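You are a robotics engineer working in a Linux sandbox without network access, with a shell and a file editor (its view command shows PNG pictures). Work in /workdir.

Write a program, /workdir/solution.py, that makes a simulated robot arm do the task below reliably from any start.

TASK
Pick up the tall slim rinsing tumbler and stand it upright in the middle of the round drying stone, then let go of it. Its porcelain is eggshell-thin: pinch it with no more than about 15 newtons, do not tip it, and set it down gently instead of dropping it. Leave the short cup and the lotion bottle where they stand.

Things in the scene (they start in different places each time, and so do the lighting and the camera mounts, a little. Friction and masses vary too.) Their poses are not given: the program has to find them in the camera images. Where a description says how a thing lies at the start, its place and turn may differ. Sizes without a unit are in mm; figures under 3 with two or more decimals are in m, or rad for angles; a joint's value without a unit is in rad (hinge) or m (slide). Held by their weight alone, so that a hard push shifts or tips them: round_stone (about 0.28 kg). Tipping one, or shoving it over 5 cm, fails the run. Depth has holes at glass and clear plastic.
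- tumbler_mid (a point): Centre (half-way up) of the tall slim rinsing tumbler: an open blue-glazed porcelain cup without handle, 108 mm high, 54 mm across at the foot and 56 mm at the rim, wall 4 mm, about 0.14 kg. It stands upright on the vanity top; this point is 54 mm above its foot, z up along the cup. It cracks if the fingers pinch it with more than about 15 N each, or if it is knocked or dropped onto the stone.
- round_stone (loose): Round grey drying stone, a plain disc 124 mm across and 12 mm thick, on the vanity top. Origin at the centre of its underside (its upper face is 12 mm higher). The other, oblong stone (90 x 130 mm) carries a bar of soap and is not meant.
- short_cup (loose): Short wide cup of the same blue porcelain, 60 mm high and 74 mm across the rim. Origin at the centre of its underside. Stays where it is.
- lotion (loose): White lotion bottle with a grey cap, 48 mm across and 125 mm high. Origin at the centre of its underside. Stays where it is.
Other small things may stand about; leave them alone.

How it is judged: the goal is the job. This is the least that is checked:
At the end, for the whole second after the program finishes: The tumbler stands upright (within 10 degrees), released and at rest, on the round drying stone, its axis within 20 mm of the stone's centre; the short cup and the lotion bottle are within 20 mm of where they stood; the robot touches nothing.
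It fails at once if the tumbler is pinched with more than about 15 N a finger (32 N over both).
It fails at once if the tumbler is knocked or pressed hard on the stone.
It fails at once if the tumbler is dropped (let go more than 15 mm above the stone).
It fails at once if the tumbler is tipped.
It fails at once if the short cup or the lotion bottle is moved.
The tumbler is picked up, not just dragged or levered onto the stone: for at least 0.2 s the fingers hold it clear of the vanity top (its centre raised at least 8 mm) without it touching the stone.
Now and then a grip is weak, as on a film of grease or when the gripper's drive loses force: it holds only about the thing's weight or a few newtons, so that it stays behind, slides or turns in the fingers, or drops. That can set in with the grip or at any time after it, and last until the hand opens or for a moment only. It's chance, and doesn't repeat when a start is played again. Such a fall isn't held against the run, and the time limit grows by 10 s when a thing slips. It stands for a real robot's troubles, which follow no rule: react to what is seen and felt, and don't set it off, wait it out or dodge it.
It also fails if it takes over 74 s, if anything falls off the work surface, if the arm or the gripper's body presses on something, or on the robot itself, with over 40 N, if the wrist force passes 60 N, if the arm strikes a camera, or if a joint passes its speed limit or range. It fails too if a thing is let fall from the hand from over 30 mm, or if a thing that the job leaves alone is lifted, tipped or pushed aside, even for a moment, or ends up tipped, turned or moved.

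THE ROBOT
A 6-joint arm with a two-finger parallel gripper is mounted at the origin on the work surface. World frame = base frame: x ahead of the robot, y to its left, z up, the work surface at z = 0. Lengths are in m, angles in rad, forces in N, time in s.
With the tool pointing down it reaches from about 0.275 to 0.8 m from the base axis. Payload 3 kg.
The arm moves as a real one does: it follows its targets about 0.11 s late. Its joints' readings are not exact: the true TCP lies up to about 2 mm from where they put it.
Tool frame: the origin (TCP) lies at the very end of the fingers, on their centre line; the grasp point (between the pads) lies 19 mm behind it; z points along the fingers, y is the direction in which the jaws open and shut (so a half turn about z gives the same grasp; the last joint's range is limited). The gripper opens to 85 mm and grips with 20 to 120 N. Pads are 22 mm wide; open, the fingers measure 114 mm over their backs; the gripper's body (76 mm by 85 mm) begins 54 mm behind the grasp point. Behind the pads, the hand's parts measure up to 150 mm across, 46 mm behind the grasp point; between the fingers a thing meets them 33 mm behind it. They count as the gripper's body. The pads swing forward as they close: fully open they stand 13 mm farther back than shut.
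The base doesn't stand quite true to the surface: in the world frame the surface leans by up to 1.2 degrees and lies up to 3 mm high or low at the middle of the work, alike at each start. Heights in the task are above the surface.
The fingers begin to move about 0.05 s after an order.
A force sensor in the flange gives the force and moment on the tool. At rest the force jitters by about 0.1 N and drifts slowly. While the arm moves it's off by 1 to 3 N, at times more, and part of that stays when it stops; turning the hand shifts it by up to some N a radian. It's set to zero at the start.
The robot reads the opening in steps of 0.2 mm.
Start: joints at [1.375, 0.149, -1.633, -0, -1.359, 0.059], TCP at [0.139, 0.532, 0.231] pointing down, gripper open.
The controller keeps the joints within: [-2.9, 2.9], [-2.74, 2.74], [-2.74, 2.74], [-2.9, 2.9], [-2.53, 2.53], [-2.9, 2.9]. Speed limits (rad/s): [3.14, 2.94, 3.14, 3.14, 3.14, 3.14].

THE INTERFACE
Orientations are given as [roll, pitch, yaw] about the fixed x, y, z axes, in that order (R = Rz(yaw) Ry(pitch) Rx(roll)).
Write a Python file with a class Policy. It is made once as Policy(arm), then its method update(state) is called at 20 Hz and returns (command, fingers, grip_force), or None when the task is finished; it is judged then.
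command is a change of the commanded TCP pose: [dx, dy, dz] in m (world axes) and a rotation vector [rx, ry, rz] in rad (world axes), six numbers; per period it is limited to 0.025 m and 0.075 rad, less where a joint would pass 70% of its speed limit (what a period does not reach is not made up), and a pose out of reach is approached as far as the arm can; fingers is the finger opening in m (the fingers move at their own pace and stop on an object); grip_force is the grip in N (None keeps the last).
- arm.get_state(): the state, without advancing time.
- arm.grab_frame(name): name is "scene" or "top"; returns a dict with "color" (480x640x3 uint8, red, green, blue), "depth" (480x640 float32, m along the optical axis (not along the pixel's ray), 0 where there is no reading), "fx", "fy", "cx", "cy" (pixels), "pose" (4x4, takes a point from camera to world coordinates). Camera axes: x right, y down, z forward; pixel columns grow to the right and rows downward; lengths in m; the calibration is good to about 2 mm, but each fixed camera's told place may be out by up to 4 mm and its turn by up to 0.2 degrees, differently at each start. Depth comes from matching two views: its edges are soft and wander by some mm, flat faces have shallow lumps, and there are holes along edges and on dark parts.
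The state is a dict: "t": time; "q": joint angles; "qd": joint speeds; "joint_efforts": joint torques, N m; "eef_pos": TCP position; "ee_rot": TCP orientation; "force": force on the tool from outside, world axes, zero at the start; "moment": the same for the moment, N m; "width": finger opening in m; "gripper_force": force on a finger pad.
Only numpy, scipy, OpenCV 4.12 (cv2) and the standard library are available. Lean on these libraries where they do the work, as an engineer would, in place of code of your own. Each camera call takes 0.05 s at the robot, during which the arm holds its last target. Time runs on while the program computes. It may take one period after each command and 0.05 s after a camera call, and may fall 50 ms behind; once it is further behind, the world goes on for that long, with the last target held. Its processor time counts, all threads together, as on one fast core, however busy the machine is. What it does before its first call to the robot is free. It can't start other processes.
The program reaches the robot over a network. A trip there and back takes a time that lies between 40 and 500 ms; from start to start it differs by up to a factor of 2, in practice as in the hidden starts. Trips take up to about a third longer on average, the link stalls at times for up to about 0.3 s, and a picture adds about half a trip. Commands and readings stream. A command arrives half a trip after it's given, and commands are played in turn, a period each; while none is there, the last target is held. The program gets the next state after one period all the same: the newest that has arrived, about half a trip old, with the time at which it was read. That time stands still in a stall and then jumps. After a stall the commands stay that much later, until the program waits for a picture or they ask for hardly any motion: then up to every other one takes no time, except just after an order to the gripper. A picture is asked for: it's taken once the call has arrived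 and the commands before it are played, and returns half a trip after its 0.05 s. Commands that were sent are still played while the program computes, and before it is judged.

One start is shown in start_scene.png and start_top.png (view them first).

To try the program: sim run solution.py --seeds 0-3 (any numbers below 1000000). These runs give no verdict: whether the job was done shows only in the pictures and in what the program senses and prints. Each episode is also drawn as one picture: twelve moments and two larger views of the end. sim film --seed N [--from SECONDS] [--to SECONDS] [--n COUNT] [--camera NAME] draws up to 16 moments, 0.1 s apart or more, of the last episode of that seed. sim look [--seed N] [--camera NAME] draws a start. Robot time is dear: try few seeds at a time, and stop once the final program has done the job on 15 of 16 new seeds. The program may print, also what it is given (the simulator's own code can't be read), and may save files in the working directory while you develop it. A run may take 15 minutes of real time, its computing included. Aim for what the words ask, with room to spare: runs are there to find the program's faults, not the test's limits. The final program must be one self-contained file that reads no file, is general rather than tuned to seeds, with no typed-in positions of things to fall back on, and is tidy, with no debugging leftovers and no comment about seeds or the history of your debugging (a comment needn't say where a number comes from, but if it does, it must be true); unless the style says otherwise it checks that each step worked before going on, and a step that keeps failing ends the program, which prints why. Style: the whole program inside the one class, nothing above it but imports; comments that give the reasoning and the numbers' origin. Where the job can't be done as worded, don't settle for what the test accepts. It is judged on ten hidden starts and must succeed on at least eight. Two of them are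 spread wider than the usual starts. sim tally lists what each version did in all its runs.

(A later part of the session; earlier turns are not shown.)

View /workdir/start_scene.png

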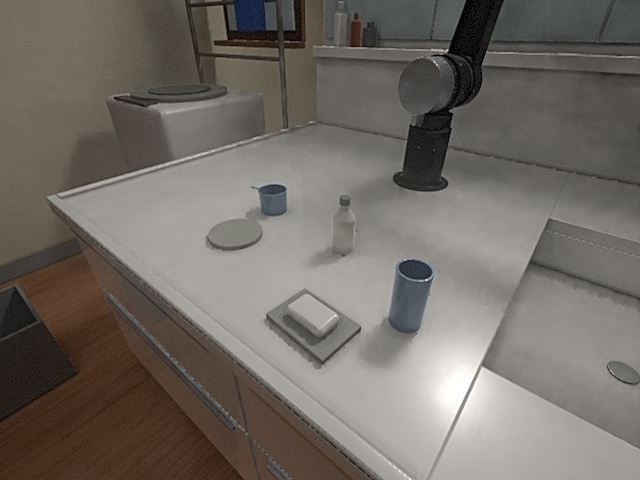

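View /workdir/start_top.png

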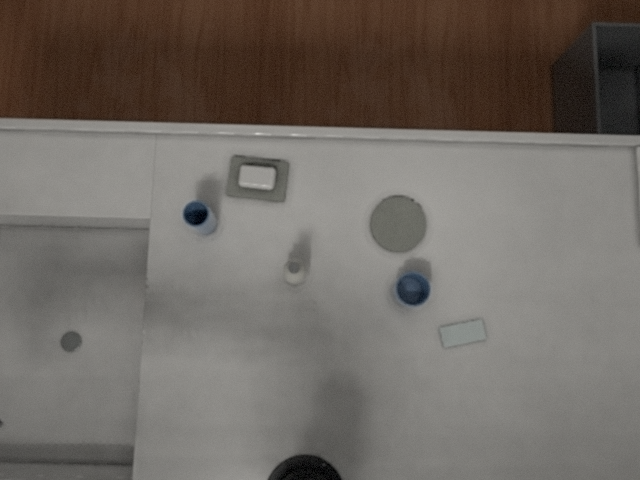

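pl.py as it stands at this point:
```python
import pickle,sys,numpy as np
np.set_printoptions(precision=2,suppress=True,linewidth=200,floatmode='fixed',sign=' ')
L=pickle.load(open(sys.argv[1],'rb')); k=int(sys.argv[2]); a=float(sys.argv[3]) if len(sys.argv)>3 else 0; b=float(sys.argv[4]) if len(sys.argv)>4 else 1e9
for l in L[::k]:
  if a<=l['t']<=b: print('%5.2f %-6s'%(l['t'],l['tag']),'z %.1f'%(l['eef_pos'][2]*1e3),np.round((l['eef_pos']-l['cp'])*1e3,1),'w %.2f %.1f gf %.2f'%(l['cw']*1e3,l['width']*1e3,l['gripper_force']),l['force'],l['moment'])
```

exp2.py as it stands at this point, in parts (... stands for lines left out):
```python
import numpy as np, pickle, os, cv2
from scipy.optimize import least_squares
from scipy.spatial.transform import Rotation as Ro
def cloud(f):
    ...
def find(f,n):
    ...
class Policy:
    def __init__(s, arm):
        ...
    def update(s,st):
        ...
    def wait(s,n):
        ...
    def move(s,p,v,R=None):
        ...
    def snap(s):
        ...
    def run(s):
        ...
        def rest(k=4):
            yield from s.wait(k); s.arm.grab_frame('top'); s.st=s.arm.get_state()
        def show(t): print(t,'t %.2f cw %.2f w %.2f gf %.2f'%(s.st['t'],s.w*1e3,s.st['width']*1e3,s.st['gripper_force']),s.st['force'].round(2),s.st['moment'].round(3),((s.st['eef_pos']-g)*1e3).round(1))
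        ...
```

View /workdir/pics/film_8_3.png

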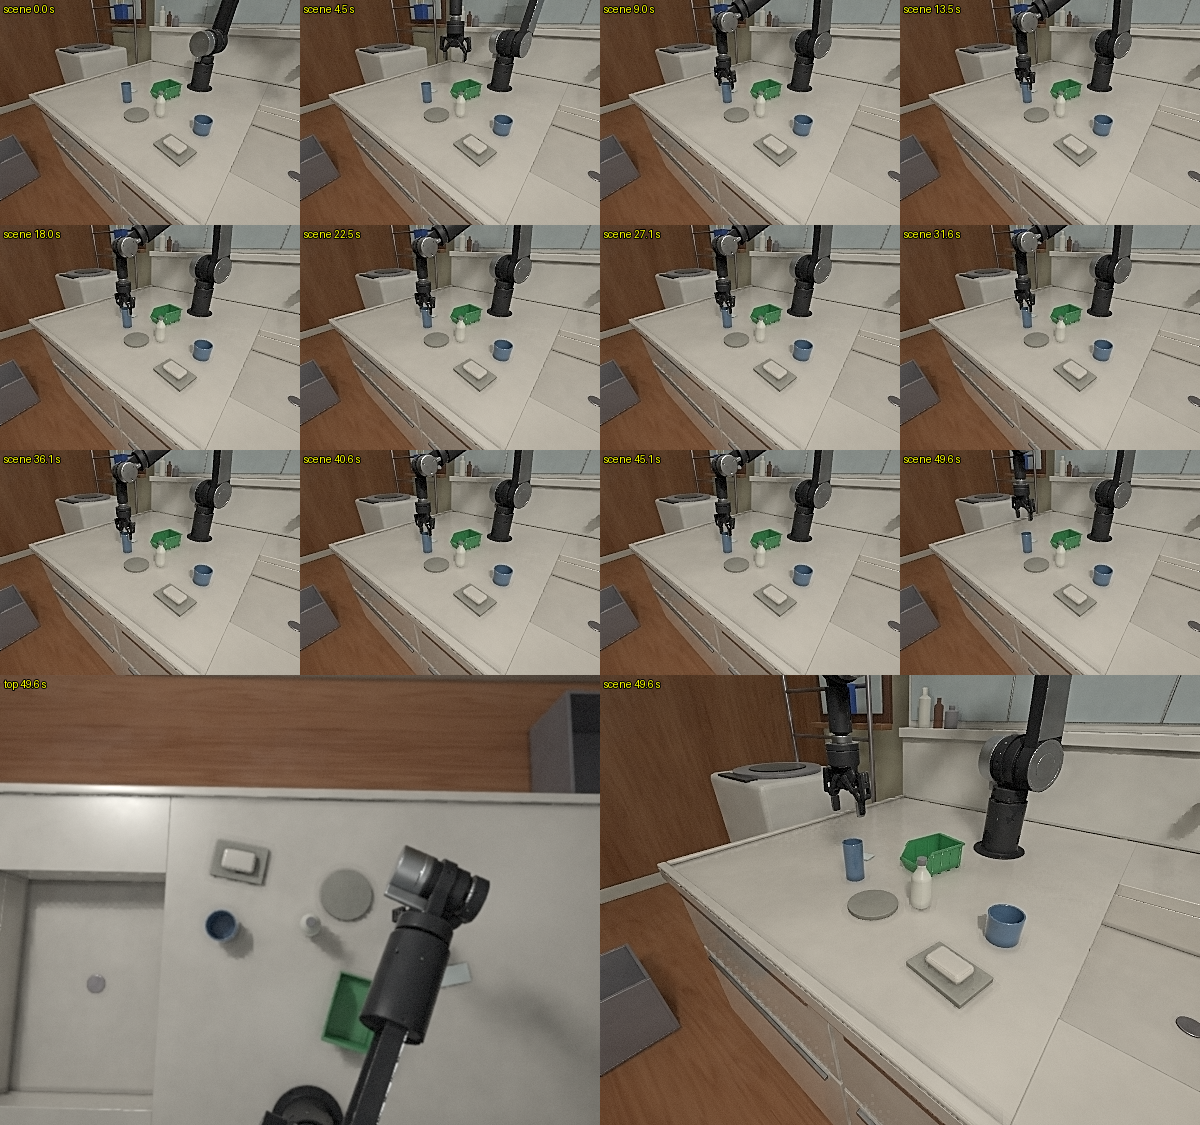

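```bash
cd /workdir; cat > solution.py <<'E'
import cv2
import numpy as np
from scipy import ndimage, optimize
from scipy.spatial.transform import Rotation


class Policy:
    """Stand the tall tumbler on the round stone.

    The job is one generator, run(), that yields a pose change per period.
    Lengths are in m; a "height" is measured from the vanity top.
    """

    class Failed(Exception):
        """A step that cannot be made to work; the text says why."""

    PERIOD = 0.05

    # Sizes given in the task.
    TUMBLER_HEIGHT, TUMBLER_RADIUS, WALL = 0.108, 0.0275, 0.004
    STONE_HEIGHT, STONE_RADIUS = 0.012, 0.062
    OPEN = 0.085

    # Height of the TCP over the tumbler's foot. The rim is then 38 mm deep in
    # the hand, which has room for 52 mm, so a height error of 10 mm is harmless.
    GRASP = 0.070
    # TCP height for moving the empty hand: 55 mm over the bottle, the tallest thing.
    TRAVEL = 0.180
    # Heights for the foot while carrying. The lowest clears the stone by 10 mm
    # and keeps a fall short; the others serve only if no low way is free.
    LIFTS = (0.022, 0.060, 0.150)

    # The gripper's least force setting, 20 N, would crack the tumbler, so the
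    # pinch is set through the opening. Measured on the tumbler: the pad force
    # rises 20 N per mm of ordered opening, and the fingers stay 1 mm wider than
    # ordered per 45 N.
    GRIP_SETTING = 20.0
    STIFFNESS, DRIVE_STIFFNESS = 20e3, 45e3
    # 6 N is 40 % of the limit, and holds the 1.4 N weight down to a friction
    # of 0.12. The lighter pinch lets the tumbler yield in the pads on touch-down.
    PINCH, LIGHT_PINCH = 6.0, 3.5

    # Map of the surface within reach: its corner, cell size and cell counts.
    MAP_ORIGIN, CELL, MAP_SHAPE = np.array([0.0, -0.7]), 0.0025, (340, 560)

    def __init__(self, arm):
        self.arm = arm
        self.state = arm.get_state()
        self.position = np.array(self.state["eef_pos"], float)
        self.rotation = Rotation.from_euler("xyz", self.state["ee_rot"])
        self.home = self.position.copy()
        self.opening = self.OPEN
        self.felt_width = None
        self.steps = self.run()

    def update(self, state):
        if state["t"] >= self.state["t"]:
            self.state = state
        try:
            return next(self.steps), self.opening, self.GRIP_SETTING
        except StopIteration:
            return None
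        except self.Failed as reason:
            print("Giving up:", reason)
            return None

    # ---------------------------------------------------------------- the job

    def run(self):
        tumbler = self.survey()
        for _ in range(4):
            yaw, path, lift = self.plan(tumbler)
            yield from self.reach(tumbler, yaw)
            trouble = yield from self.pinch()
            if not trouble:
                trouble = yield from self.carry(path, lift)
                yield from self.set_down()
            yield from self.release()
            tumbler = yield from self.find_again()
            miss = np.linalg.norm(tumbler - self.stone)
            # Half the 20 mm allowed, which leaves room for the cameras' error.
            if miss < 0.010:
                print(f"The tumbler stands {miss * 1e3:.0f} mm from the stone's centre.")
                return
            print(f"Trying again at {self.state['t']:.1f} s:", trouble or "it stands off centre")
        raise self.Failed("four tries did not bring the tumbler to the stone's centre")

    # ------------------------------------------------------------- perception

    def view(self, camera):
        """A frame, with each pixel's world point and blueness added."""
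        frame = dict(self.arm.grab_frame(camera))
        self.state = self.arm.get_state()
        depth, pose = frame["depth"], frame["pose"].astype(np.float32)
        rows, cols = np.indices(depth.shape, np.float32)
        rays = np.dstack([(cols - frame["cx"]) / frame["fx"],
                          (rows - frame["cy"]) / frame["fy"], np.ones_like(rows)])
        frame["points"] = cv2.transform(rays * depth[..., None], pose[:3])
        frame["points"][depth <= 0] = np.nan
        red, green, blue = cv2.split(cv2.GaussianBlur(frame["color"].astype(np.float32), (0, 0), 1))
        frame["blue"] = (blue - red) / (red + green + blue + 10)
        return frame

    def fit_surface(self, frame):
        """The vanity top as z = a x + b y + c, as this camera sees it."""
        points = frame["points"][::4, ::4].reshape(-1, 3).astype(float)
        reach = np.hypot(points[:, 0], points[:, 1])
        # A lean of 1.2 degrees plus the cameras' error stays within 25 mm of z = 0.
        points = points[(points[:, 0] > 0.1) & (reach > 0.2) & (reach < 0.75)
                        & (np.abs(points[:, 2]) < 0.025)]
        if len(points) < 500:
            raise self.Failed("the vanity top is not in view")
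        basis = np.c_[points[:, :2], np.ones(len(points))]
        keep = np.ones(len(points), bool)
        for band in (0.010, 0.006, 0.004, 0.004, 0.004):
            plane = np.linalg.lstsq(basis[keep], points[keep, 2], rcond=None)[0]
            keep = np.abs(basis @ plane - points[:, 2]) < band
        return plane

    def ground(self, frame, camera):
        """Each pixel's height, and the place on the surface square below it."""
        a, b, c = self.planes[camera]
        points = frame["points"]
        height = points[..., 2] - (a * points[..., 0] + b * points[..., 1] + c)
        return height, points[..., :2] + height[..., None] * np.array([a, b], np.float32)

    def fit_tumbler(self, frame, camera, base=0.0):
        """Where an upright tumbler stands in this view, or None.

        Only the tumbler is blue above the short cup's 60 mm; the glaze reads
        0.05 to 0.2 in blueness and the grey surroundings 0 or less.
        """
        height, place = self.ground(frame, camera)
        height = height - base
        in_reach = (place[..., 0] > 0.1) & (np.linalg.norm(place, axis=2) < 0.85)
        upper = place[in_reach & (height > 0.072) & (height < 0.120) & (frame["blue"] > 0.025)]
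        if len(upper) < 15:
            return None
        counts = ndimage.uniform_filter(self.rasterise(upper).astype(float), 24)
        guess = self.MAP_ORIGIN + self.CELL * np.array(np.unravel_index(counts.argmax(), counts.shape))
        guess = np.median(upper[np.linalg.norm(upper - guess, axis=1) < 0.06], axis=0)
        # From above, the rim is seen, its depth blurred to the middle of the
        # wall; from the side, the outer wall below the opening.
        if camera == "top":
            band, radius = (height > 0.060) & (height < 0.120), self.TUMBLER_RADIUS - self.WALL / 2
        else:
            band, radius = (height > 0.020) & (height < 0.090), self.TUMBLER_RADIUS
        wall = place[band & (np.linalg.norm(place - guess, axis=2) < 0.055)].astype(float)
        if len(wall) < 60:
            return None
        fit = optimize.least_squares(lambda centre: np.linalg.norm(wall - centre, axis=1) - radius,
                                     guess.astype(float), loss="cauchy", f_scale=0.002)
        # A short arc fixes the centre poorly: ask for a third of the circle.
        spokes = (wall - fit.x)[np.abs(fit.fun) < 0.004]
        sectors = np.histogram(np.arctan2(spokes[:, 1], spokes[:, 0]), 18, (-np.pi, np.pi))[0]
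        return fit.x if len(spokes) > 0.5 * len(wall) and np.sum(sectors >= 4) >= 6 else None

    def cells(self, places):
        """Index of the map cell at each place."""
        index = np.rint((places - self.MAP_ORIGIN) / self.CELL).astype(int)
        index = np.clip(index, 0, np.array(self.MAP_SHAPE) - 1)
        return index[..., 0], index[..., 1]

    def rasterise(self, places):
        counts = np.zeros(self.MAP_SHAPE, int)
        np.add.at(counts, self.cells(places), 1)
        return counts

    def project(self, frame, camera, places, height):
        """Pixel columns, rows and depths of the points at a height over places."""
        a, b, c = self.planes[camera]
        x, y = places[..., 0], places[..., 1]
        points = np.stack([x - a * height, y - b * height, a * x + b * y + c + height], axis=-1)
        x, y, z = np.moveaxis((points - frame["pose"][:3, 3]) @ frame["pose"][:3, :3], -1, 0)
        return ((x / z * frame["fx"] + frame["cx"]).astype(np.float32),
                (y / z * frame["fy"] + frame["cy"]).astype(np.float32), z)

    def find_stone(self, relief):
        """Centre of the disc that lies 12 mm high with bare surface around it."""
        radius = np.hypot(*np.mgrid[-32:33, -32:33]) * self.CELL
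        # Depth edges wander, so a band 4 mm either side of the edge is left out.
        disc = (radius < self.STONE_RADIUS - 0.004).astype(np.float32)
        ring = ((radius > self.STONE_RADIUS + 0.004) & (radius < 0.080)).astype(np.float32)
        misfit = sum(cv2.filter2D(np.fmin(np.abs(relief - level), self.STONE_HEIGHT), -1, mask / mask.sum())
                     for level, mask in ((self.STONE_HEIGHT, disc), (0.0, ring)))
        self.misfit = misfit
        # Bare surface scores about 12 mm.
        if misfit.min() > 0.008:
            return None
        return self.MAP_ORIGIN + self.CELL * np.argwhere(misfit < misfit.min() + 0.0003).mean(axis=0)

    def survey(self):
        """Map the surface, the stone and the obstacles; return the tumbler's place."""
        for _ in range(3):
            views = {camera: [self.view(camera) for _ in range(2)] for camera in ("top", "scene")}
            self.planes = {camera: np.mean([self.fit_surface(f) for f in frames], axis=0)
                           for camera, frames in views.items()}
            seen = {}
            for camera, frames in views.items():
                fits = [p for p in (self.fit_tumbler(f, camera) for f in frames) if p is not None]
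                if fits:
                    seen[camera] = np.mean(fits, axis=0)
            # The cameras' stated errors explain a disagreement up to about 15 mm.
            if len(seen) == 2 and np.linalg.norm(seen["top"] - seen["scene"]) > 0.018:
                del seen["scene"]
            if not seen:
                continue
            tumbler = np.mean(list(seen.values()), axis=0)
            # Shifting each camera to agree on the tumbler cancels most of its
            # mounting error from the way between tumbler and stone.
            self.shift = {camera: tumbler - seen.get(camera, tumbler) for camera in views}
            # The side camera is half as far from the surface and errs less in height.
            self.surface = (self.planes["top"] + self.planes["scene"]) / 2
            self.surface[2] += (self.planes["scene"] - self.surface) @ [*tumbler, 1] / 2
            normal = np.array([-self.surface[0], -self.surface[1], 1.0])
            self.up = normal / np.linalg.norm(normal)
            if self.map_surface(views["top"], tumbler):
                return tumbler
        raise self.Failed("the round stone was not found" if seen else "the tumbler was not found")

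    def map_surface(self, frames, tumbler):
        """Find the stone and map what is in the way; False if there is no stone."""
        grid = self.MAP_ORIGIN + self.CELL * np.moveaxis(np.indices(self.MAP_SHAPE), 0, -1)
        grounds = [self.ground(frame, "top") for frame in frames]
        height = np.ma.masked_invalid([h for h, _ in grounds]).mean(axis=0).filled(np.nan).astype(np.float32)
        cols, rows, _ = self.project(frames[0], "top", grid - self.shift["top"], self.STONE_HEIGHT / 2)
        relief = cv2.remap(height, cols, rows, cv2.INTER_NEAREST, borderValue=np.nan)
        self.stone = self.find_stone(relief)
        if self.stone is None:
            return False
        # Obstacles: the greatest height in each cell. The median removes single
        # noisy pixels; anything over 0.2 m is the robot or a wall.
        smooth = cv2.medianBlur(np.nan_to_num(height), 3)
        self.obstacles = np.zeros(self.MAP_SHAPE, np.float32)
        for _, place in grounds:
            solid = np.isfinite(place[..., 0]) & (smooth < 0.2)
            np.maximum.at(self.obstacles, self.cells(place[solid] + self.shift["top"]), smooth[solid])
        # Both are cleared with some mm more for their soft depth edges.
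        self.obstacles[np.linalg.norm(grid - tumbler, axis=2) < self.TUMBLER_RADIUS + 0.015] = 0
        self.obstacles[(np.linalg.norm(grid - self.stone, axis=2) < self.STONE_RADIUS + 0.008)
                       & (self.obstacles < 2 * self.STONE_HEIGHT)] = 0
        # The sink, the floor, and wide depth holes (glass) are no place to carry over.
        void = ndimage.binary_opening(~(relief > -0.015), np.ones((7, 7)))
        self.void_distance = ndimage.distance_transform_edt(~void) * self.CELL
        return True

    def support_height(self, place):
        """Height of what the foot would meet at this place."""
        over_stone = np.linalg.norm(place - self.stone) < self.STONE_RADIUS + self.TUMBLER_RADIUS
        return self.STONE_HEIGHT if over_stone else 0.0

    def find_again(self):
        """The released tumbler's place; the arm moves away if it hides the view."""
        base = self.support_height(self.hand_place())
        for camera in ("scene", "scene", "top", "top"):
            if camera == "top":
                yield from self.swing(self.home, self.rotation)
            place = self.fit_tumbler(self.view(camera), camera, base)
            if place is not None:
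                return place + self.shift[camera]
        raise self.Failed("no upright tumbler is to be seen: it has fallen over or is gone")

    # --------------------------------------------------------------- planning

    def plan(self, tumbler):
        """The hand's yaw, a smooth path to the stone and the height to carry at."""
        line = self.stone - tumbler
        across = np.array([-line[1], line[0]]) / np.linalg.norm(line)
        # Candidates: cubic Bezier curves, their inner points pushed to either side.
        u = np.linspace(0, 1, 60)[:, None]
        push = np.linspace(-0.36, 0.36, 19)
        bulges = (push[:, None, None, None] * 3 * u * (1 - u) ** 2
                  + push[None, :, None, None] * 3 * u ** 2 * (1 - u)).reshape(-1, len(u), 1)
        paths = tumbler + u * line + bulges * across
        lengths = np.linalg.norm(np.diff(paths, axis=1), axis=2).sum(axis=1)
        # The arm reaches from 0.275 to 0.8 m.
        reach = np.linalg.norm(paths, axis=2)
        reachable = (reach.min(axis=1) >= min(0.29, reach[0, 0], reach[0, -1]) - 0.002) & \
                    (reach.max(axis=1) <= max(0.77, reach[0, 0], reach[0, -1]) + 0.002)
        # Yaws within a quarter turn of the arm's bearing keep the last joint in range.
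        middle = (tumbler + self.stone) / 2
        yaws = np.arctan2(middle[1], middle[0]) + np.radians(np.arange(-90, 90, 15))
        fields = {}

        def room(places, bottom):
            """Distance to whatever reaches up to a part whose underside is this high."""
            if bottom not in fields:
                # Thin rims read up to 15 mm too low; below 9 mm it is depth noise.
                free = self.obstacles < max(bottom - 0.015, 0.009)
                fields[bottom] = ndimage.distance_transform_edt(free) * self.CELL
            return fields[bottom][self.cells(places)]

        def hand_room(places, jaw, lift):
            """The fingers count as 150 x 50 mm, the body 73 mm higher as a 114 mm disc."""
            fingers = [room(places + k * jaw, self.GRASP + lift) - 0.025 for k in (-0.05, -0.025, 0, 0.025, 0.05)]
            return np.min(fingers + [room(places, self.GRASP + lift + 0.073) - 0.057], axis=0)

        def crowding(gap):
            """0 for a gap of 35 mm or more, 1 for none."""
            return np.clip(1 - gap / 0.035, 0, None) ** 2

        for lift in self.LIFTS:
            foot = room(paths, lift) - self.TUMBLER_RADIUS
            void = self.void_distance[self.cells(paths)] - self.TUMBLER_RADIUS
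            options = []
            for yaw in yaws:
                jaw = np.array([np.sin(yaw), -np.cos(yaw)])
                ends = hand_room(paths[0, [0, -1]], jaw, 0.0).min()
                gaps = np.minimum(foot, hand_room(paths, jaw, lift))
                # Costs are in metres of detour. Jaws that close along the way
                # keep a slipping tumbler from toppling forward, so they are preferred.
                cost = (lengths * (1 + 10 * crowding(gaps).mean(axis=1) + 3 * crowding(void).mean(axis=1))
                        + 2 * crowding(ends) + 0.1 * abs(jaw @ across))
                # 12 mm covers the map's error and the arm's wander, unless the
                # tumbler already stands closer than that to something.
                free = reachable & (gaps.min(axis=1) >= min(0.012, foot[0, 0] - self.CELL)) & (ends > 0.004)
                if free.any():
                    best = np.argmin(np.where(free, cost, np.inf))
                    options.append((cost[best], yaw, best))
            if options:
                _, yaw, best = min(options)
                return yaw, paths[best], lift
        raise self.Failed("there is no room for the hand at the tumbler or on the way to the stone")

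    # ----------------------------------------------------------------- motion

    def above(self, place, height):
        """World point at a height over a place on the surface."""
        return np.array([*place, self.surface @ [*place, 1]]) + height * self.up

    def height_of(self, point):
        return (point[2] - self.surface @ [*point[:2], 1]) * self.up[2]

    def hand_place(self):
        return (self.position - self.height_of(self.position) * self.up)[:2]

    def order(self, position, rotation=None):
        """The command that takes the commanded pose to a new one."""
        rotation = self.rotation if rotation is None else rotation
        command = np.r_[position - self.position, (rotation * self.rotation.inv()).as_rotvec()]
        self.position, self.rotation = position, rotation
        return command

    def wait(self, seconds):
        for _ in range(round(seconds / self.PERIOD)):
            yield np.zeros(6)

    def catch_up(self, seconds=0.2):
        """Get a state read this long after the last order, whatever the link's delay.

        A picture is taken only once all earlier commands have been played.
        """
        yield from self.wait(seconds)
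        self.arm.grab_frame("top")
        self.state = self.arm.get_state()

    def follow(self, points, speed, rotation=None, stop=None):
        """Move along a line of points with soft ends; True if stop() cut it short."""
        points = np.vstack([self.position, points])
        along = np.r_[0, np.cumsum(np.linalg.norm(np.diff(points, axis=0), axis=1) + 1e-9)]
        start = self.rotation
        turn = np.zeros(3) if rotation is None else (rotation * start.inv()).as_rotvec()
        # Turning at 0.9 rad/s stays well under the command and joint speed limits.
        count = int(max(along[-1] / speed, np.linalg.norm(turn) / 0.9) / self.PERIOD) + 1
        pace = np.convolve(np.ones(count), np.hanning(12)[1:-1])
        for share in np.cumsum(pace) / pace.sum():
            if stop and stop():
                return True
            position = np.array([np.interp(share * along[-1], along, axis) for axis in points.T])
            yield self.order(position, Rotation.from_rotvec(share * turn) * start)
        return False

    def settle(self):
        """Wait until the arm has arrived where it was sent."""
        for _ in range(60):
            # The joints stick, which leaves the arm up to about 1 mm off at rest.
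            if np.linalg.norm(self.state["eef_pos"] - self.position) < 0.002:
                return
            yield np.zeros(6)
        raise self.Failed("the arm does not reach its target")

    def swing(self, target, rotation):
        """Move the empty hand on an arc round the base, so that it stays within reach."""
        ends = [(np.hypot(p[0], p[1]), np.arctan2(p[1], p[0]), p[2]) for p in (self.position, target)]
        radius, bearing, z = np.linspace(*ends, 30).T
        yield from self.follow(np.c_[radius * np.cos(bearing), radius * np.sin(bearing), z], 0.3, rotation)
        yield from self.settle()

    def reach(self, tumbler, yaw):
        """Bring the open hand down round the tumbler, square to the surface."""
        rotation = Rotation.from_rotvec(np.cross([0, 0, 1], self.up)) * Rotation.from_euler("xyz", [np.pi, 0, yaw])
        base = self.support_height(tumbler)
        yield from self.swing(self.above(tumbler, self.TRAVEL), rotation)
        # The sensor errs by up to 3 N in motion; twice that is a collision.
        free = self.state["force"] @ self.up
        if (yield from self.follow([self.above(tumbler, base + self.GRASP)], 0.08,
                                   stop=lambda: self.state["force"] @ self.up - free > 6)):
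            yield from self.release()
            raise self.Failed("the hand met something on its way down to the tumbler")
        yield from self.settle()

    # --------------------------------------------------------------- handling

    def pinch(self):
        """Close gently, centring the hand by touch. Returns what went wrong, if anything."""
        jaw = self.rotation.apply([0, 1, 0])
        lever = np.cross(-self.up, jaw)
        # Both pads meet the tumbler at a reading of 54 to 57 mm; slow down before that.
        slow_from = self.felt_width + 0.0015 if self.felt_width else 0.060
        self.opening = 0.076
        yield from self.wait(0.4)
        centre, untouched, touched = self.position, [], []
        for _ in range(400):
            force, width = self.state["gripper_force"], self.state["width"]
            if force > self.PINCH - 1.5 or width < 0.050:
                break
            if self.opening > slow_from:
                self.opening = max(self.opening - 0.0005, slow_from)
            else:
                # Never order more than a safe squeeze beyond the opening last
                # read: then neither a late reading nor a drive that has lost
                # force and regains it can crack the tumbler.
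                lead = force / self.DRIVE_STIFFNESS + (self.PINCH + 1 - force) / self.STIFFNESS
                self.opening = min(self.opening, width - lead)
            # One pad alone reads about 0.2 N, and the moment at the wrist tells
            # which. Moving that way by half of what the jaws close keeps that
            # pad still, so the tumbler is not pushed askew.
            (touched if touched or force > 0.05 else untouched).append((width, self.state["moment"] @ lever))
            step = np.zeros(3)
            if untouched and len(touched) >= 6 and force < 1:
                moment = np.mean(touched[2:8], axis=0)[1] - np.mean(untouched[-6:], axis=0)[1]
                if abs(moment) > 0.025:
                    goal = centre + np.sign(moment) * jaw * (touched[0][0] - width) / 2
                    step = np.clip(goal - self.position, -0.0005, 0.0005)
            yield self.order(self.position + step)
        yield from self.catch_up()
        if self.state["gripper_force"] < self.LIGHT_PINCH:
            return "the fingers found no firm hold"
        self.felt_width = self.opening + self.state["gripper_force"] / self.STIFFNESS
        return None

    def carry(self, path, lift):
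        """Lift the tumbler and take it over the stone. Returns what went wrong, if anything."""
        offset = self.hand_place() - path[0]
        yield from self.follow([self.above(self.hand_place(), self.GRASP + lift)], 0.03)
        yield from self.settle()
        yield from self.follow([self.above(place + offset, self.GRASP + lift) for place in path], 0.08)
        yield from self.settle()
        return None

    def set_down(self):
        yield from self.wait(0.1)

    def release(self):
        """Open the hand, slowly at first, and rise clear of the tumbler."""
        for _ in range(10):
            self.opening = min(self.opening + 0.0003, self.OPEN)
            yield np.zeros(6)
        self.opening = self.OPEN
        for _ in range(60):
            if self.state["width"] > self.OPEN - 0.005:
                break
            yield np.zeros(6)
        else:
            raise self.Failed("the fingers do not open")
        yield from self.follow([self.above(self.hand_place(), max(self.TRAVEL, self.height_of(self.position)))], 0.12)
        yield from self.settle()
E
cat > off.py <<'E'
import pickle,glob,numpy as np,time,cv2,warnings,sys
from solution import Policy
class Arm:
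    def __init__(s,fr): s.fr=fr; s.k=0
    def get_state(s): return dict(t=0,eef_pos=[.14,.53,.23],ee_rot=[3.14,0,1.3])
    def grab_frame(s,n): s.k+=1; return s.fr[n][s.k%len(s.fr[n])]
ims=[]
for p in sorted(glob.glob(sys.argv[1])):
    P=Policy(Arm(pickle.load(open(p,'rb')))); t=time.process_time(); T=P.survey(); t1=time.process_time(); yaw,path,lift=P.plan(T)
    m=getattr(P,'misfit',np.zeros(P.MAP_SHAPE)).copy(); a=m.min(); i,j=P.cells(P.stone); m[i-25:i+25,j-25:j+25]=1
    print(p,T.round(4),P.stone.round(4),{k:(v*1e3).round(1) for k,v in P.shift.items()},'misfit %.1f next %.1f'%(a*1e3,m.min()*1e3),round(yaw,2),lift,'%.2f %.2f'%(t1-t,time.process_time()-t1))
    im=cv2.applyColorMap(np.clip(P.obstacles/.13*255,0,255).astype('u1'),cv2.COLORMAP_TURBO); im[P.obstacles<.009]=60; im[P.void_distance==0]=0
    px=lambda q:tuple(int(v) for v in P.cells(q)[::-1])
    for q in path: cv2.circle(im,px(q),1,(255,255,255))
    jaw=np.array([np.sin(yaw),-np.cos(yaw)])
    for q,r in((T,11),(P.stone,25)): cv2.circle(im,px(q),r,(0,255,255)); cv2.line(im,px(q-.075*jaw),px(q+.075*jaw),(0,0,255))
    ims.append(im[::-1,::-1])
while len(ims)%3: ims.append(ims[0]*0)
cv2.imwrite('a.png',np.vstack([np.hstack(ims[i:i+3]) for i in range(0,len(ims),3)]))
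E
OMP_NUM_THREADS=1 python3 off.py 'data/f*.pkl'
```

View /workdir/a.png

```text
data/f0_876.pkl [ 0.4591 -0.2298] [ 0.5365 -0.0885] {'top': array([1.4, 0.9]), 'scene': array([-1.4, -0.9])} misfit 3.5 next 10.1 -0.57 0.022 0.24 0.06
data/f1_878.pkl [ 0.5497 -0.019 ] [0.6632 0.2188] {'top': array([-2.5,  2.3]), 'scene': array([ 2.5, -2.3])} misfit 4.0 next 10.0 -0.36 0.022 0.23 0.06
data/f2_877.pkl [0.5144 0.2807] [0.634 0.069] {'top': array([-1.3, -1.3]), 'scene': array([1.3, 1.3])} misfit 3.5 next 9.9 0.56 0.022 0.24 0.05
data/f3_875.pkl [ 0.5039 -0.2115] [ 0.5715 -0.061 ] {'top': array([ 3.1, -3.8]), 'scene': array([-3.1,  3.8])} misfit 3.8 next 10.0 -0.51 0.022 0.23 0.06
data/f4_1923.pkl [0.4944 0.1112] [ 0.593 -0.107] {'top': array([-0.1, -1.5]), 'scene': array([0.1, 1.5])} misfit 4.0 next 10.5 0.53 0.022 0.24 0.06
data/f5_1926.pkl [0.3188 0.2974] [0.6395 0.1375] {'top': array([ 0.6, -0.2]), 'scene': array([-0.6,  0.2])} misfit 3.9 next 10.3 1.21 0.022 0.24 0.05
```

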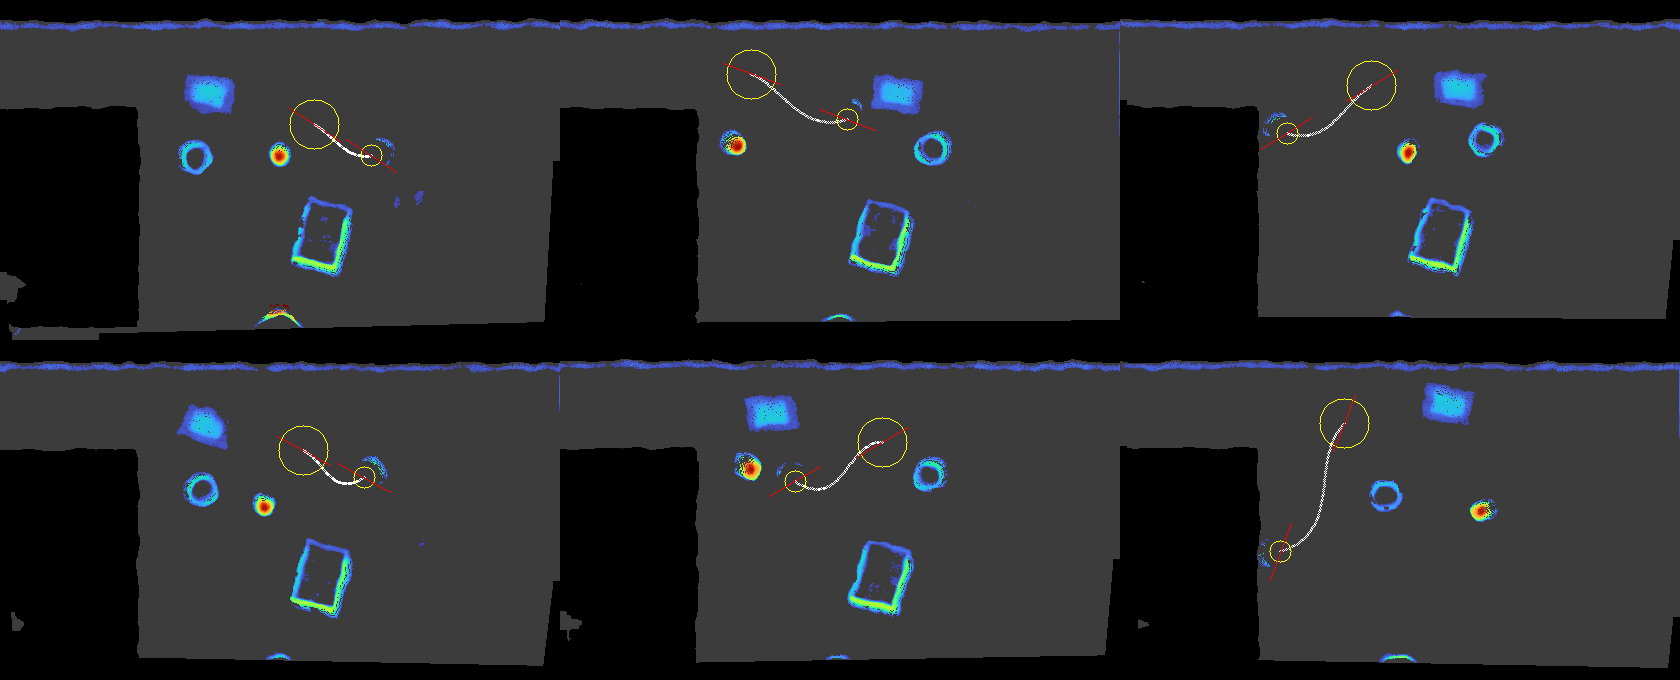

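```bash
cd /workdir; python3 - <<'E'
s=open('solution.py').read()
s=s.replace('''        self.obstacles = np.zeros(self.MAP_SHAPE, np.float32)
''','''        # The tumbler is blanked out, with 5 pixels more for its soft depth edge.
        angles = np.linspace(0, 2 * np.pi, 24)
        circle = tumbler - self.shift["top"] + self.TUMBLER_RADIUS * np.c_[np.cos(angles), np.sin(angles)]
        outline = np.vstack([np.column_stack(self.project(frames[0], "top", circle, h)[:2])
                             for h in (0.0, self.TUMBLER_HEIGHT)])
        hull = cv2.convexHull(np.rint(outline).astype(np.int32))
        cv2.fillConvexPoly(smooth, hull, 0)
        cv2.polylines(smooth, [hull], True, 0, 10)
        self.obstacles = np.zeros(self.MAP_SHAPE, np.float32)
''')
s=s.replace('''        # Both are cleared with some mm more for their soft depth edges.
        self.obstacles[np.linalg.norm(grid - tumbler, axis=2) < self.TUMBLER_RADIUS + 0.015] = 0
''','''        # Nor is the stone an obstacle.
''')
open('solution.py','w').write(s)
E
OMP_NUM_THREADS=1 python3 off.py 'data/f*.pkl'
cat > mk.py <<'E'
import sys
s=open('solution.py').read()
s+='''
import pickle,os,sys,time
Base=Policy
class Policy(Base):
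    def __init__(s,arm):
        s.log=[]; s.fr=[]; s.id='%d_%d'%(time.time()%100000,os.getpid()); print('id',s.id); Base.__init__(s,arm)
    def view(s,c):
        f=Base.view(s,c); s.fr.append((c,s.state['t'],s.position.copy(),{k:f[k] for k in('color','depth','fx','fy','cx','cy','pose')})); return f
    def update(s,st):
        r=Base.update(s,st); g=s.steps; tag=''
        if g.gi_yieldfrom is not None: tag=g.gi_yieldfrom.__name__
        s.log.append(dict(st,cp=s.position.copy(),cw=s.opening,tag=tag))
        if r is None or len(s.log)%100==0: pickle.dump(s.log,open('/workdir/data/L%s.pkl'%s.id,'wb'))
        if r is None:
            pickle.dump(s.fr,open('/workdir/data/V%s.pkl'%s.id,'wb'))
            print('max gf %.1f'%max(l['gripper_force'] for l in s.log),'felt',s.felt_width,{t:round(max(l['t'] for l in s.log if l['tag']==t),1) for t in dict.fromkeys(l['tag'] for l in s.log)})
        return r
'''
if len(sys.argv)>1: s+=open(sys.argv[1]).read()
open('dev.py','w').write(s)
E
cat > x1.txt <<'E'
    def run(s):
        T=s.survey(); yaw,path,lift=s.plan(T)
        yield from s.reach(T,yaw)
        print((yield from s.pinch()))
        def show(t): print(t,'t %.2f cw %.2f w %.2f gf %.2f'%(s.state['t'],s.opening*1e3,s.state['width']*1e3,s.state['gripper_force']),s.state['force'].round(2),s.state['moment'].round(3),((s.state['eef_pos']-g)*1e3).round(1))
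        g=s.position; W=s.opening; show('pinched'); s.view('scene')
        yield from s.follow([g+s.up*.022],.03); yield from s.settle(); yield from s.catch_up(.4); show('lifted'); s.view('scene')
        yield from s.follow([g+s.up*.004],.03); yield from s.settle()
        yield from s.follow([g+s.up*.0005],.002); yield from s.catch_up()
        for dz in (0,.003,.006,.010,.016,.022):
            s.opening=W+.002; yield from s.catch_up(); yield from s.follow([g+s.up*dz],.03); yield from s.catch_up(.7)
            s.opening=W+.0005; yield from s.wait(.2); s.opening=W; yield from s.catch_up(); show('dz %.3f'%dz)
        s.opening=W+.002; yield from s.catch_up(); yield from s.follow([g],.03); yield from s.catch_up(.7)
        s.opening=W+.0005; yield from s.wait(.2); s.opening=W; yield from s.catch_up(); 
        yield from s.follow([g+s.up*.022],.03); yield from s.settle(); yield from s.catch_up(.4); show('lifted')
        for k in range(7):
            s.opening+=.00005; yield from s.catch_up(); show('loosen')
        s.view('scene')
        s.opening=W; yield from s.catch_up(); show('again')
        yield from s.release(); print((yield from s.find_again())-T)
E
python3 mk.py x1.txt; sim run dev.py --seeds 3;  python3 pl.py $(ls -t data/L*|head -1) 2 8 18
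```

```text
data/f0_876.pkl [ 0.4591 -0.2298] [ 0.5365 -0.0885] {'top': array([1.4, 0.9]), 'scene': array([-1.4, -0.9])} misfit 3.5 next 10.1 -0.57 0.022 0.24 0.05
data/f1_878.pkl [ 0.5497 -0.019 ] [0.6632 0.2188] {'top': array([-2.5,  2.3]), 'scene': array([ 2.5, -2.3])} misfit 4.0 next 10.0 -0.36 0.022 0.24 0.06
data/f2_877.pkl [0.5144 0.2807] [0.634 0.069] {'top': array([-1.3, -1.3]), 'scene': array([1.3, 1.3])} misfit 3.5 next 9.9 0.56 0.022 0.22 0.06
data/f3_875.pkl [ 0.5039 -0.2115] [ 0.5715 -0.061 ] {'top': array([ 3.1, -3.8]), 'scene': array([-3.1,  3.8])} misfit 3.8 next 10.0 -0.51 0.022 0.22 0.05
data/f4_1923.pkl [0.4944 0.1112] [ 0.593 -0.107] {'top': array([-0.1, -1.5]), 'scene': array([0.1, 1.5])} misfit 4.0 next 10.5 0.53 0.022 0.22 0.06
data/f5_1926.pkl [0.3188 0.2974] [0.6395 0.1375] {'top': array([ 0.6, -0.2]), 'scene': array([-0.6,  0.2])} misfit 3.9 next 10.3 1.21 0.022 0.23 0.06
seed 3: ran (51.19 s, 0.36 s of it while the program computed)
  peaks (forces smoothed over 0.04 s; joint_speed as a share of its limit): {'wrist_N': 5.93, 'joint_speed': 0.18}
  printed:
    id 24385_6448
    None
    pinched t 14.81 cw 54.19 w 54.31 gf 9.31 [-0.57 -1.38 -3.03] [-0.013  0.001 -0.016] [ 0.4 -0.   0.7]
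    lifted t 16.97 cw 54.19 w 54.31 gf 9.32 [-0.87 -2.35 -3.01] [-0.021  0.006 -0.019] [ 0.3 -0.  22.5]
    dz 0.000 t 23.84 cw 54.19 w 54.31 gf 9.17 [-0.29 -0.9   5.32] [ 0.171  0.057 -0.012] [-0.4  0.2 -0.1]
    dz 0.003 t 26.58 cw 54.19 w 54.31 gf 8.69 [-1.24 -1.5   4.55] [ 0.059  0.158 -0.025] [0.1 0.  3.6]
    dz 0.006 t 29.34 cw 54.19 w 54.31 gf 7.92 [-1.39 -2.68  4.37] [-0.023  0.191 -0.027] [0.4 0.3 6.8]
    dz 0.010 t 32.12 cw 54.19 w 54.31 gf 7.68 [-0.18 -1.53 -2.92] [-0.017  0.001 -0.017] [ 0.3 -0.1 10.7]
    dz 0.016 t 34.99 cw 54.19 w 54.31 gf 6.93 [-0.72 -1.2   3.66] [ 0.189  0.072 -0.028] [ 0.3 -0.1 16.7]
    dz 0.022 t 37.85 cw 54.19 w 54.31 gf 6.11 [-0.66 -2.5   3.3 ] [-0.003  0.136 -0.015] [ 0.5  0.2 22.6]
    lifted t 43.19 cw 54.19 w 54.31 gf 8.49 [-0.49 -1.78 -3.17] [-0.026 -0.003 -0.015] [ 0.3 -0.1 22.5]
    loosen t 43.64 cw 54.24 w 54.31 gf 8.49 [-0.73 -1.67 -3.18] [-0.004  0.008 -0.007] [ 0.3 -0.1 22.5]
    loosen t 44.12 cw 54.29 w 54.31 gf 8.49 [-0.52 -1.72 -3.21] [-0.02  -0.002 -0.014] [ 0.3 -0.1 22.5]
    loosen t 44.58 cw 54.34 w 54.31 gf 6.97 [-0.61 -1.47 -3.31] [-0.014  0.002 -0.009] [ 0.3 -0.1 22.5]
    loosen t 45.06 cw 54.39 w 54.50 gf 4.83 [-0.6  -1.84 -3.2 ] [-0.012  0.009 -0.016] [ 0.3 -0.1 22.5]
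    loosen t 45.52 cw 54.44 w 54.50 gf 2.98 [-0.89 -1.66 -3.21] [-0.008 -0.001 -0.014] [ 0.3 -0.1 22.5]
    loosen t 45.98 cw 54.49 w 54.50 gf 1.53 [-0.29 -1.39 -3.34] [-0.01   0.002 -0.011] [ 0.3 -0.1 22.5]
    loosen t 46.47 cw 54.54 w 54.50 gf 0.08 [-0.59 -1.64 -1.64] [-0.007  0.018 -0.017] [ 0.3 -0.1 22.6]
    again t 47.27 cw 54.19 w 54.31 gf 6.01 [-1.  -0.7  2.5] [ 0.119  0.1   -0.008] [ 0.4 -0.1 22.6]
    [ 0.00047522 -0.00152492]
    max gf 9.3 felt 0.05465642979969457 {'reach': 7.2, 'pinch': 14.4, 'follow': 42.4, 'catch_up': 46.9, 'settle': 42.4, 'wait': 40.7, 'release': 49.4, '': 49.5}
seed 3 drawn, picture: /workdir/pics/film_9_3.png
1 run
 8.12 pinch  z 68.9 [-0.00 -0.20  0.60] w 70.50 73.5 gf 0.00 [-0.67 -2.67 -0.85] [-0.04  0.01 -0.03]
 8.22 pinch  z 68.9 [-0.00 -0.20  0.60] w 69.50 72.5 gf 0.00 [-0.66 -2.37 -0.96] [-0.03  0.01 -0.03]
 8.32 pinch  z 68.9 [-0.00 -0.20  0.60] w 68.50 71.6 gf 0.00 [-0.89 -2.65 -1.00] [-0.03  0.00 -0.02]
 8.40 pinch  z 68.9 [-0.00 -0.20  0.60] w 67.50 70.7 gf 0.00 [-0.59 -2.50 -0.79] [-0.02  0.01 -0.02]
 8.50 pinch  z 68.9 [ 0.00 -0.00  0.60] w 66.50 69.7 gf 0.00 [-0.85 -2.38 -1.14] [-0.03  0.00 -0.02]
 8.61 pinch  z 68.8 [ 0.10  0.20  0.50] w 65.50 68.6 gf 0.00 [-0.45 -2.29 -1.59] [-0.03  0.01 -0.02]
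 8.71 pinch  z 68.8 [ 0.10  0.20  0.50] w 64.50 67.5 gf 0.00 [-0.41 -2.14 -1.45] [-0.02 -0.00 -0.01]
 8.80 pinch  z 68.8 [ 0.10  0.20  0.50] w 63.50 66.6 gf 0.00 [-0.59 -1.83 -1.18] [-0.02  0.00 -0.03]
 8.91 pinch  z 68.8 [ 0.10  0.20  0.50] w 62.50 65.7 gf 0.00 [-0.77 -1.90 -1.36] [-0.00  0.00 -0.01]
 9.00 pinch  z 68.8 [ 0.10  0.20  0.50] w 61.50 64.7 gf 0.00 [-0.20 -2.04 -1.43] [-0.03  0.01 -0.02]
 9.12 pinch  z 68.8 [ 0.10  0.20  0.50] w 60.50 63.6 gf 0.00 [-0.42 -1.99 -1.39] [-0.02 -0.00 -0.01]
 9.21 pinch  z 68.8 [ 0.10  0.20  0.50] w 60.00 62.7 gf 0.00 [-0.73 -2.09 -1.05] [-0.02 -0.00 -0.01]
 9.31 pinch  z 68.8 [ 0.10  0.10  0.50] w 60.00 61.6 gf 0.13 [-0.87 -2.28 -0.90] [-0.10  0.02 -0.01]
 9.41 pinch  z 68.8 [ 0.10  0.20  0.50] w 60.00 60.6 gf 0.05 [-0.60 -1.73 -1.42] [-0.04  0.01 -0.02]
 9.52 pinch  z 68.8 [ 0.10  0.20  0.50] w 59.73 60.1 gf 0.22 [-0.89 -2.29 -0.87] [-0.09  0.05 -0.01]
 9.62 pinch  z 68.8 [ 0.50  0.80  0.50] w 59.73 60.1 gf 0.20 [-0.78 -2.47 -0.61] [-0.09  0.04 -0.02]
 9.72 pinch  z 68.8 [ 0.50  0.80  0.50] w 59.73 60.1 gf 0.21 [-0.70 -2.26 -0.54] [-0.09  0.05 -0.02]
 9.82 pinch  z 68.8 [ 0.60  0.90  0.50] w 59.36 59.7 gf 0.24 [-0.46 -2.31 -0.58] [-0.11  0.04 -0.01]
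 9.90 pinch  z 68.8 [ 0.50  1.00  0.50] w 59.36 59.7 gf 0.18 [-0.54 -2.52 -0.35] [-0.10 -0.00 -0.00]
10.02 pinch  z 68.3 [-0.00  1.20  0.00] w 59.36 59.7 gf 0.00 [-0.31 -1.45 -0.52] [-0.03  0.01 -0.01]
10.12 pinch  z 68.3 [ 0.00  1.40  0.00] w 58.99 59.3 gf 0.26 [-0.65 -2.25 -0.24] [-0.11  0.03 -0.01]
10.21 pinch  z 68.3 [ 0.00  1.40  0.00] w 58.99 59.3 gf 0.18 [-0.52 -2.06 -0.07] [-0.09  0.02 -0.01]
10.32 pinch  z 68.3 [ 0.00  1.40  0.00] w 58.99 59.3 gf 0.20 [-0.57 -2.05 -0.19] [-0.08  0.02 -0.01]
10.39 pinch  z 68.3 [ 0.10  1.50  0.00] w 58.62 59.0 gf 0.21 [-0.78 -2.21 -0.22] [-0.09  0.04 -0.01]
10.50 pinch  z 68.3 [ 0.10  1.50  0.00] w 58.62 59.0 gf 0.20 [-0.99 -1.98  0.19] [-0.08  0.05 -0.02]
10.62 pinch  z 68.3 [ 0.10  1.50  0.00] w 58.62 59.0 gf 0.18 [-1.35 -2.13 -0.29] [-0.07  0.04 -0.02]
10.72 pinch  z 68.3 [ 0.20  1.70  0.00] w 58.25 58.6 gf 0.22 [-0.69 -2.31 -0.61] [-0.08  0.02 -0.02]
10.82 pinch  z 68.3 [ 0.20  1.70  0.00] w 58.25 58.6 gf 0.24 [-0.58 -2.24 -0.12] [-0.11  0.04 -0.02]
10.89 pinch  z 68.3 [ 0.20  1.70  0.00] w 58.25 58.6 gf 0.20 [-0.71 -2.18 -0.35] [-0.09  0.04 -0.01]
10.99 pinch  z 68.3 [ 0.30  1.70  0.00] w 58.06 58.4 gf 0.29 [-0.86 -2.38 -0.14] [-0.13  0.05 -0.00]
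11.08 pinch  z 68.3 [ 0.30  1.80  0.00] w 57.87 58.2 gf 0.23 [-0.41 -2.09 -0.48] [-0.10  0.05 -0.01]
11.22 pinch  z 68.3 [ 0.10  1.40  0.00] w 57.87 58.2 gf 0.00 [-0.55 -2.16 -0.89] [-0.03  0.01 -0.01]
11.32 pinch  z 68.3 [-0.00  1.10  0.00] w 57.68 58.0 gf 0.00 [-0.96 -2.22 -1.55] [-0.02  0.00 -0.03]
11.42 pinch  z 68.3 [-0.10  0.90  0.00] w 57.50 57.8 gf 0.00 [-0.58 -2.15 -1.24] [-0.02  0.01 -0.03]
11.51 pinch  z 68.3 [-0.10  0.80  0.00] w 57.50 57.8 gf 0.00 [-0.81 -1.81 -1.60] [-0.02  0.01 -0.01]
11.61 pinch  z 68.3 [-0.10  0.90  0.00] w 57.31 57.7 gf 0.00 [-0.71 -1.67 -1.37] [-0.03 -0.00 -0.01]
11.72 pinch  z 68.3 [-0.10  0.90  0.00] w 57.12 57.5 gf 0.00 [-0.86 -1.56 -1.55] [-0.01  0.01 -0.01]
11.81 pinch  z 68.3 [-0.10  0.80  0.00] w 57.12 57.5 gf 0.00 [-0.94 -1.69 -1.73] [-0.02  0.00 -0.02]
11.91 pinch  z 68.3 [-0.10  0.90  0.00] w 56.94 57.3 gf 0.00 [-0.62 -1.80 -1.83] [-0.02  0.01 -0.01]
12.02 pinch  z 68.3 [-0.10  0.90  0.00] w 56.75 57.1 gf 0.00 [-0.87 -1.72 -1.47] [-0.00  0.02 -0.02]
12.10 pinch  z 68.3 [-0.10  0.80  0.00] w 56.75 57.1 gf 0.00 [-0.86 -1.74 -1.29] [-0.01  0.00 -0.00]
12.20 pinch  z 68.4 [-0.20  0.50  0.10] w 56.57 56.9 gf 0.00 [-0.65 -1.55 -1.61] [-0.01  0.00 -0.00]
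12.32 pinch  z 68.4 [-0.20  0.50  0.10] w 56.38 56.7 gf 0.00 [-0.22 -1.55 -1.56] [-0.01 -0.02 -0.01]
12.41 pinch  z 68.4 [-0.20  0.40  0.10] w 56.38 56.7 gf 0.00 [-0.17 -1.94 -1.36] [-0.02 -0.01 -0.01]
12.52 pinch  z 68.4 [-0.20  0.50  0.10] w 56.19 56.5 gf 0.00 [-0.31 -1.63 -1.57] [-0.01  0.00 -0.01]
12.60 pinch  z 68.4 [-0.20  0.50  0.10] w 56.01 56.4 gf 0.00 [-0.28 -1.43 -1.26] [-0.01  0.00 -0.02]
12.72 pinch  z 68.4 [-0.20  0.40  0.10] w 56.01 56.4 gf 0.00 [-0.48 -1.52 -1.59] [-0.02 -0.01 -0.00]
12.82 pinch  z 68.4 [-0.20  0.50  0.10] w 55.82 56.2 gf 0.00 [-0.34 -1.37 -1.62] [-0.02  0.00 -0.01]
12.92 pinch  z 68.4 [ 0.00  0.40  0.10] w 55.64 56.0 gf 0.09 [ 0.07 -1.18 -1.60] [ 0.02  0.00  0.00]
12.99 pinch  z 68.4 [ 0.20  0.30  0.10] w 55.64 56.0 gf 0.11 [-0.21 -1.33 -1.86] [ 0.04  0.00 -0.01]
13.11 pinch  z 68.4 [ 0.20  0.30  0.10] w 55.46 55.8 gf 0.26 [ 0.06 -1.36 -1.29] [ 0.09 -0.02 -0.01]
13.22 pinch  z 68.4 [ 0.20  0.30  0.10] w 55.27 55.6 gf 0.22 [-0.02 -1.46 -1.14] [ 0.07 -0.03 -0.00]
13.31 pinch  z 68.4 [ 0.20  0.30  0.10] w 55.27 55.6 gf 0.21 [-0.21 -1.01 -1.22] [ 0.06 -0.03 -0.01]
13.42 pinch  z 68.4 [ 0.20  0.30  0.10] w 55.08 55.4 gf 0.21 [-0.16 -1.25 -1.52] [ 0.06 -0.03 -0.01]
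13.50 pinch  z 68.4 [ 0.30  0.30  0.10] w 54.90 55.2 gf 0.22 [ 0.09 -1.15 -1.39] [ 0.06 -0.03 -0.01]
13.61 pinch  z 68.4 [ 0.20  0.30  0.10] w 54.90 55.2 gf 0.19 [ 0.04 -0.96 -1.56] [ 0.06 -0.03 -0.00]
13.72 pinch  z 68.4 [ 0.20  0.30  0.10] w 54.71 55.1 gf 0.21 [ 0.04 -1.07 -1.36] [ 0.07 -0.03 -0.01]
13.80 pinch  z 68.4 [ 0.30  0.30  0.10] w 54.52 54.9 gf 0.23 [-0.28 -1.04 -0.97] [ 0.08 -0.04 -0.01]
13.92 pinch  z 68.4 [ 0.20  0.30  0.10] w 54.52 54.9 gf 0.20 [ 0.04 -0.95 -1.04] [ 0.07 -0.02 -0.02]
14.01 pinch  z 68.4 [ 0.30  0.30  0.10] w 54.34 54.7 gf 0.19 [ 0.01 -1.02 -0.98] [ 0.05 -0.03 -0.01]
14.11 pinch  z 68.8 [ 0.40  0.10  0.50] w 54.19 54.5 gf 1.75 [-0.45 -1.04 -3.35] [-0.01  0.00  0.00]
14.21 pinch  z 69.0 [ 0.40  0.00  0.70] w 54.19 54.5 gf 1.76 [-0.52 -1.28 -2.94] [-0.02  0.00 -0.01]
14.32 pinch  z 69.0 [ 0.40 -0.00  0.70] w 54.19 54.5 gf 5.53 [-0.49 -1.38 -2.96] [-0.01  0.00 -0.01]
14.41 pinch  z 69.0 [ 0.40 -0.00  0.70] w 54.19 54.3 gf 9.31 [-0.25 -1.32 -3.24] [-0.02  0.01 -0.00]
15.14 follow z 69.0 [ 0.40 -0.00  0.60] w 54.19 54.3 gf 9.31 [-0.56 -1.19 -3.20] [-0.01  0.01 -0.01]
15.23 follow z 69.0 [ 0.30 -0.00 -0.10] w 54.19 54.3 gf 9.31 [-0.59 -1.62 -3.24] [-0.03 -0.01 -0.01]
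15.34 follow z 69.0 [-0.10  0.20 -1.80] w 54.19 54.3 gf 9.31 [-0.50 -1.28 -2.68] [-0.00  0.00 -0.01]
15.43 follow z 69.0 [-0.10  0.20 -4.40] w 54.19 54.3 gf 9.31 [-0.36 -1.28 -3.00] [-0.01 -0.00  0.01]
15.53 follow z 69.0 [-0.60  0.40 -7.30] w 54.19 54.3 gf 9.32 [-0.23 -1.98 -3.18] [-0.01 -0.01 -0.01]
15.63 follow z 70.1 [-1.30  0.70 -9.20] w 54.19 54.3 gf 9.31 [ 0.34 -1.46 -2.04] [-0.02 -0.01 -0.00]
15.74 follow z 72.5 [-1.80  0.90 -9.70] w 54.19 54.3 gf 9.31 [ 0.78 -1.92 -3.03] [-0.02  0.00  0.00]
15.83 follow z 75.9 [-1.10  0.60 -9.30] w 54.19 54.3 gf 9.31 [-0.18 -2.61 -2.79] [-0.04 -0.01 -0.01]
15.92 follow z 78.8 [-0.50  0.30 -8.90] w 54.19 54.3 gf 9.32 [-0.35 -2.14 -2.79] [-0.03 -0.00 -0.00]
16.04 follow z 82.7 [-0.30  0.20 -6.80] w 54.19 54.3 gf 9.32 [-1.00 -2.70 -3.56] [-0.01  0.00 -0.02]
16.14 follow z 85.5 [-0.10  0.20 -4.70] w 54.19 54.3 gf 9.32 [-1.32 -2.58 -2.72] [-0.03  0.01 -0.02]
16.23 follow z 87.8 [-0.10  0.20 -2.50] w 54.19 54.3 gf 9.32 [ 0.01 -2.23 -1.84] [-0.03 -0.01 -0.01]
16.33 catch_up z 89.7 [ 0.00  0.10 -0.60] w 54.19 54.3 gf 9.32 [ 0.09 -1.97 -2.77] [-0.03 -0.01 -0.01]
16.44 catch_up z 90.7 [ 0.10  0.10  0.40] w 54.19 54.3 gf 9.32 [-0.52 -2.10 -2.61] [-0.02  0.01 -0.02]
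16.53 catch_up z 90.8 [ 0.00  0.10  0.50] w 54.19 54.3 gf 9.32 [-0.73 -2.21 -2.83] [-0.02 -0.00 -0.01]
16.64 catch_up z 90.8 [ 0.00  0.10  0.50] w 54.19 54.3 gf 9.32 [-1.00 -1.93 -2.71] [-0.04 -0.00 -0.01]
17.28 follow z 90.8 [-0.00  0.10  0.70] w 54.19 54.3 gf 9.32 [-0.89 -2.31 -3.14] [-0.02 -0.00 -0.02]
17.38 follow z 90.8 [ 0.00  0.10  1.30] w 54.19 54.3 gf 9.32 [-0.97 -2.26 -2.95] [-0.03  0.01 -0.01]
17.48 follow z 90.8 [ 0.00  0.10  3.00] w 54.19 54.3 gf 9.32 [-0.94 -2.33 -2.77] [-0.02  0.01 -0.01]
17.59 follow z 90.8 [ 0.10  0.10  5.40] w 54.19 54.3 gf 9.32 [-0.63 -2.05 -2.99] [-0.03  0.01 -0.02]
17.68 follow z 90.8 [ 0.10  0.10  8.20] w 54.19 54.3 gf 9.32 [-0.84 -2.05 -2.68] [-0.03 -0.00 -0.02]
17.79 follow z 90.8 [  0.20   0.10  10.90] w 54.19 54.3 gf 9.32 [-0.86 -1.84 -2.93] [-0.02  0.00 -0.03]
17.90 follow z 90.8 [ 1.70 -0.60 13.60] w 54.19 54.3 gf 9.32 [-0.68 -2.48 -2.21] [-0.02  0.00 -0.01]
17.99 follow z 89.0 [ 3.30 -1.30 14.30] w 54.19 54.3 gf 9.32 [-0.14 -1.83 -2.52] [-0.01 -0.00 -0.02]
```

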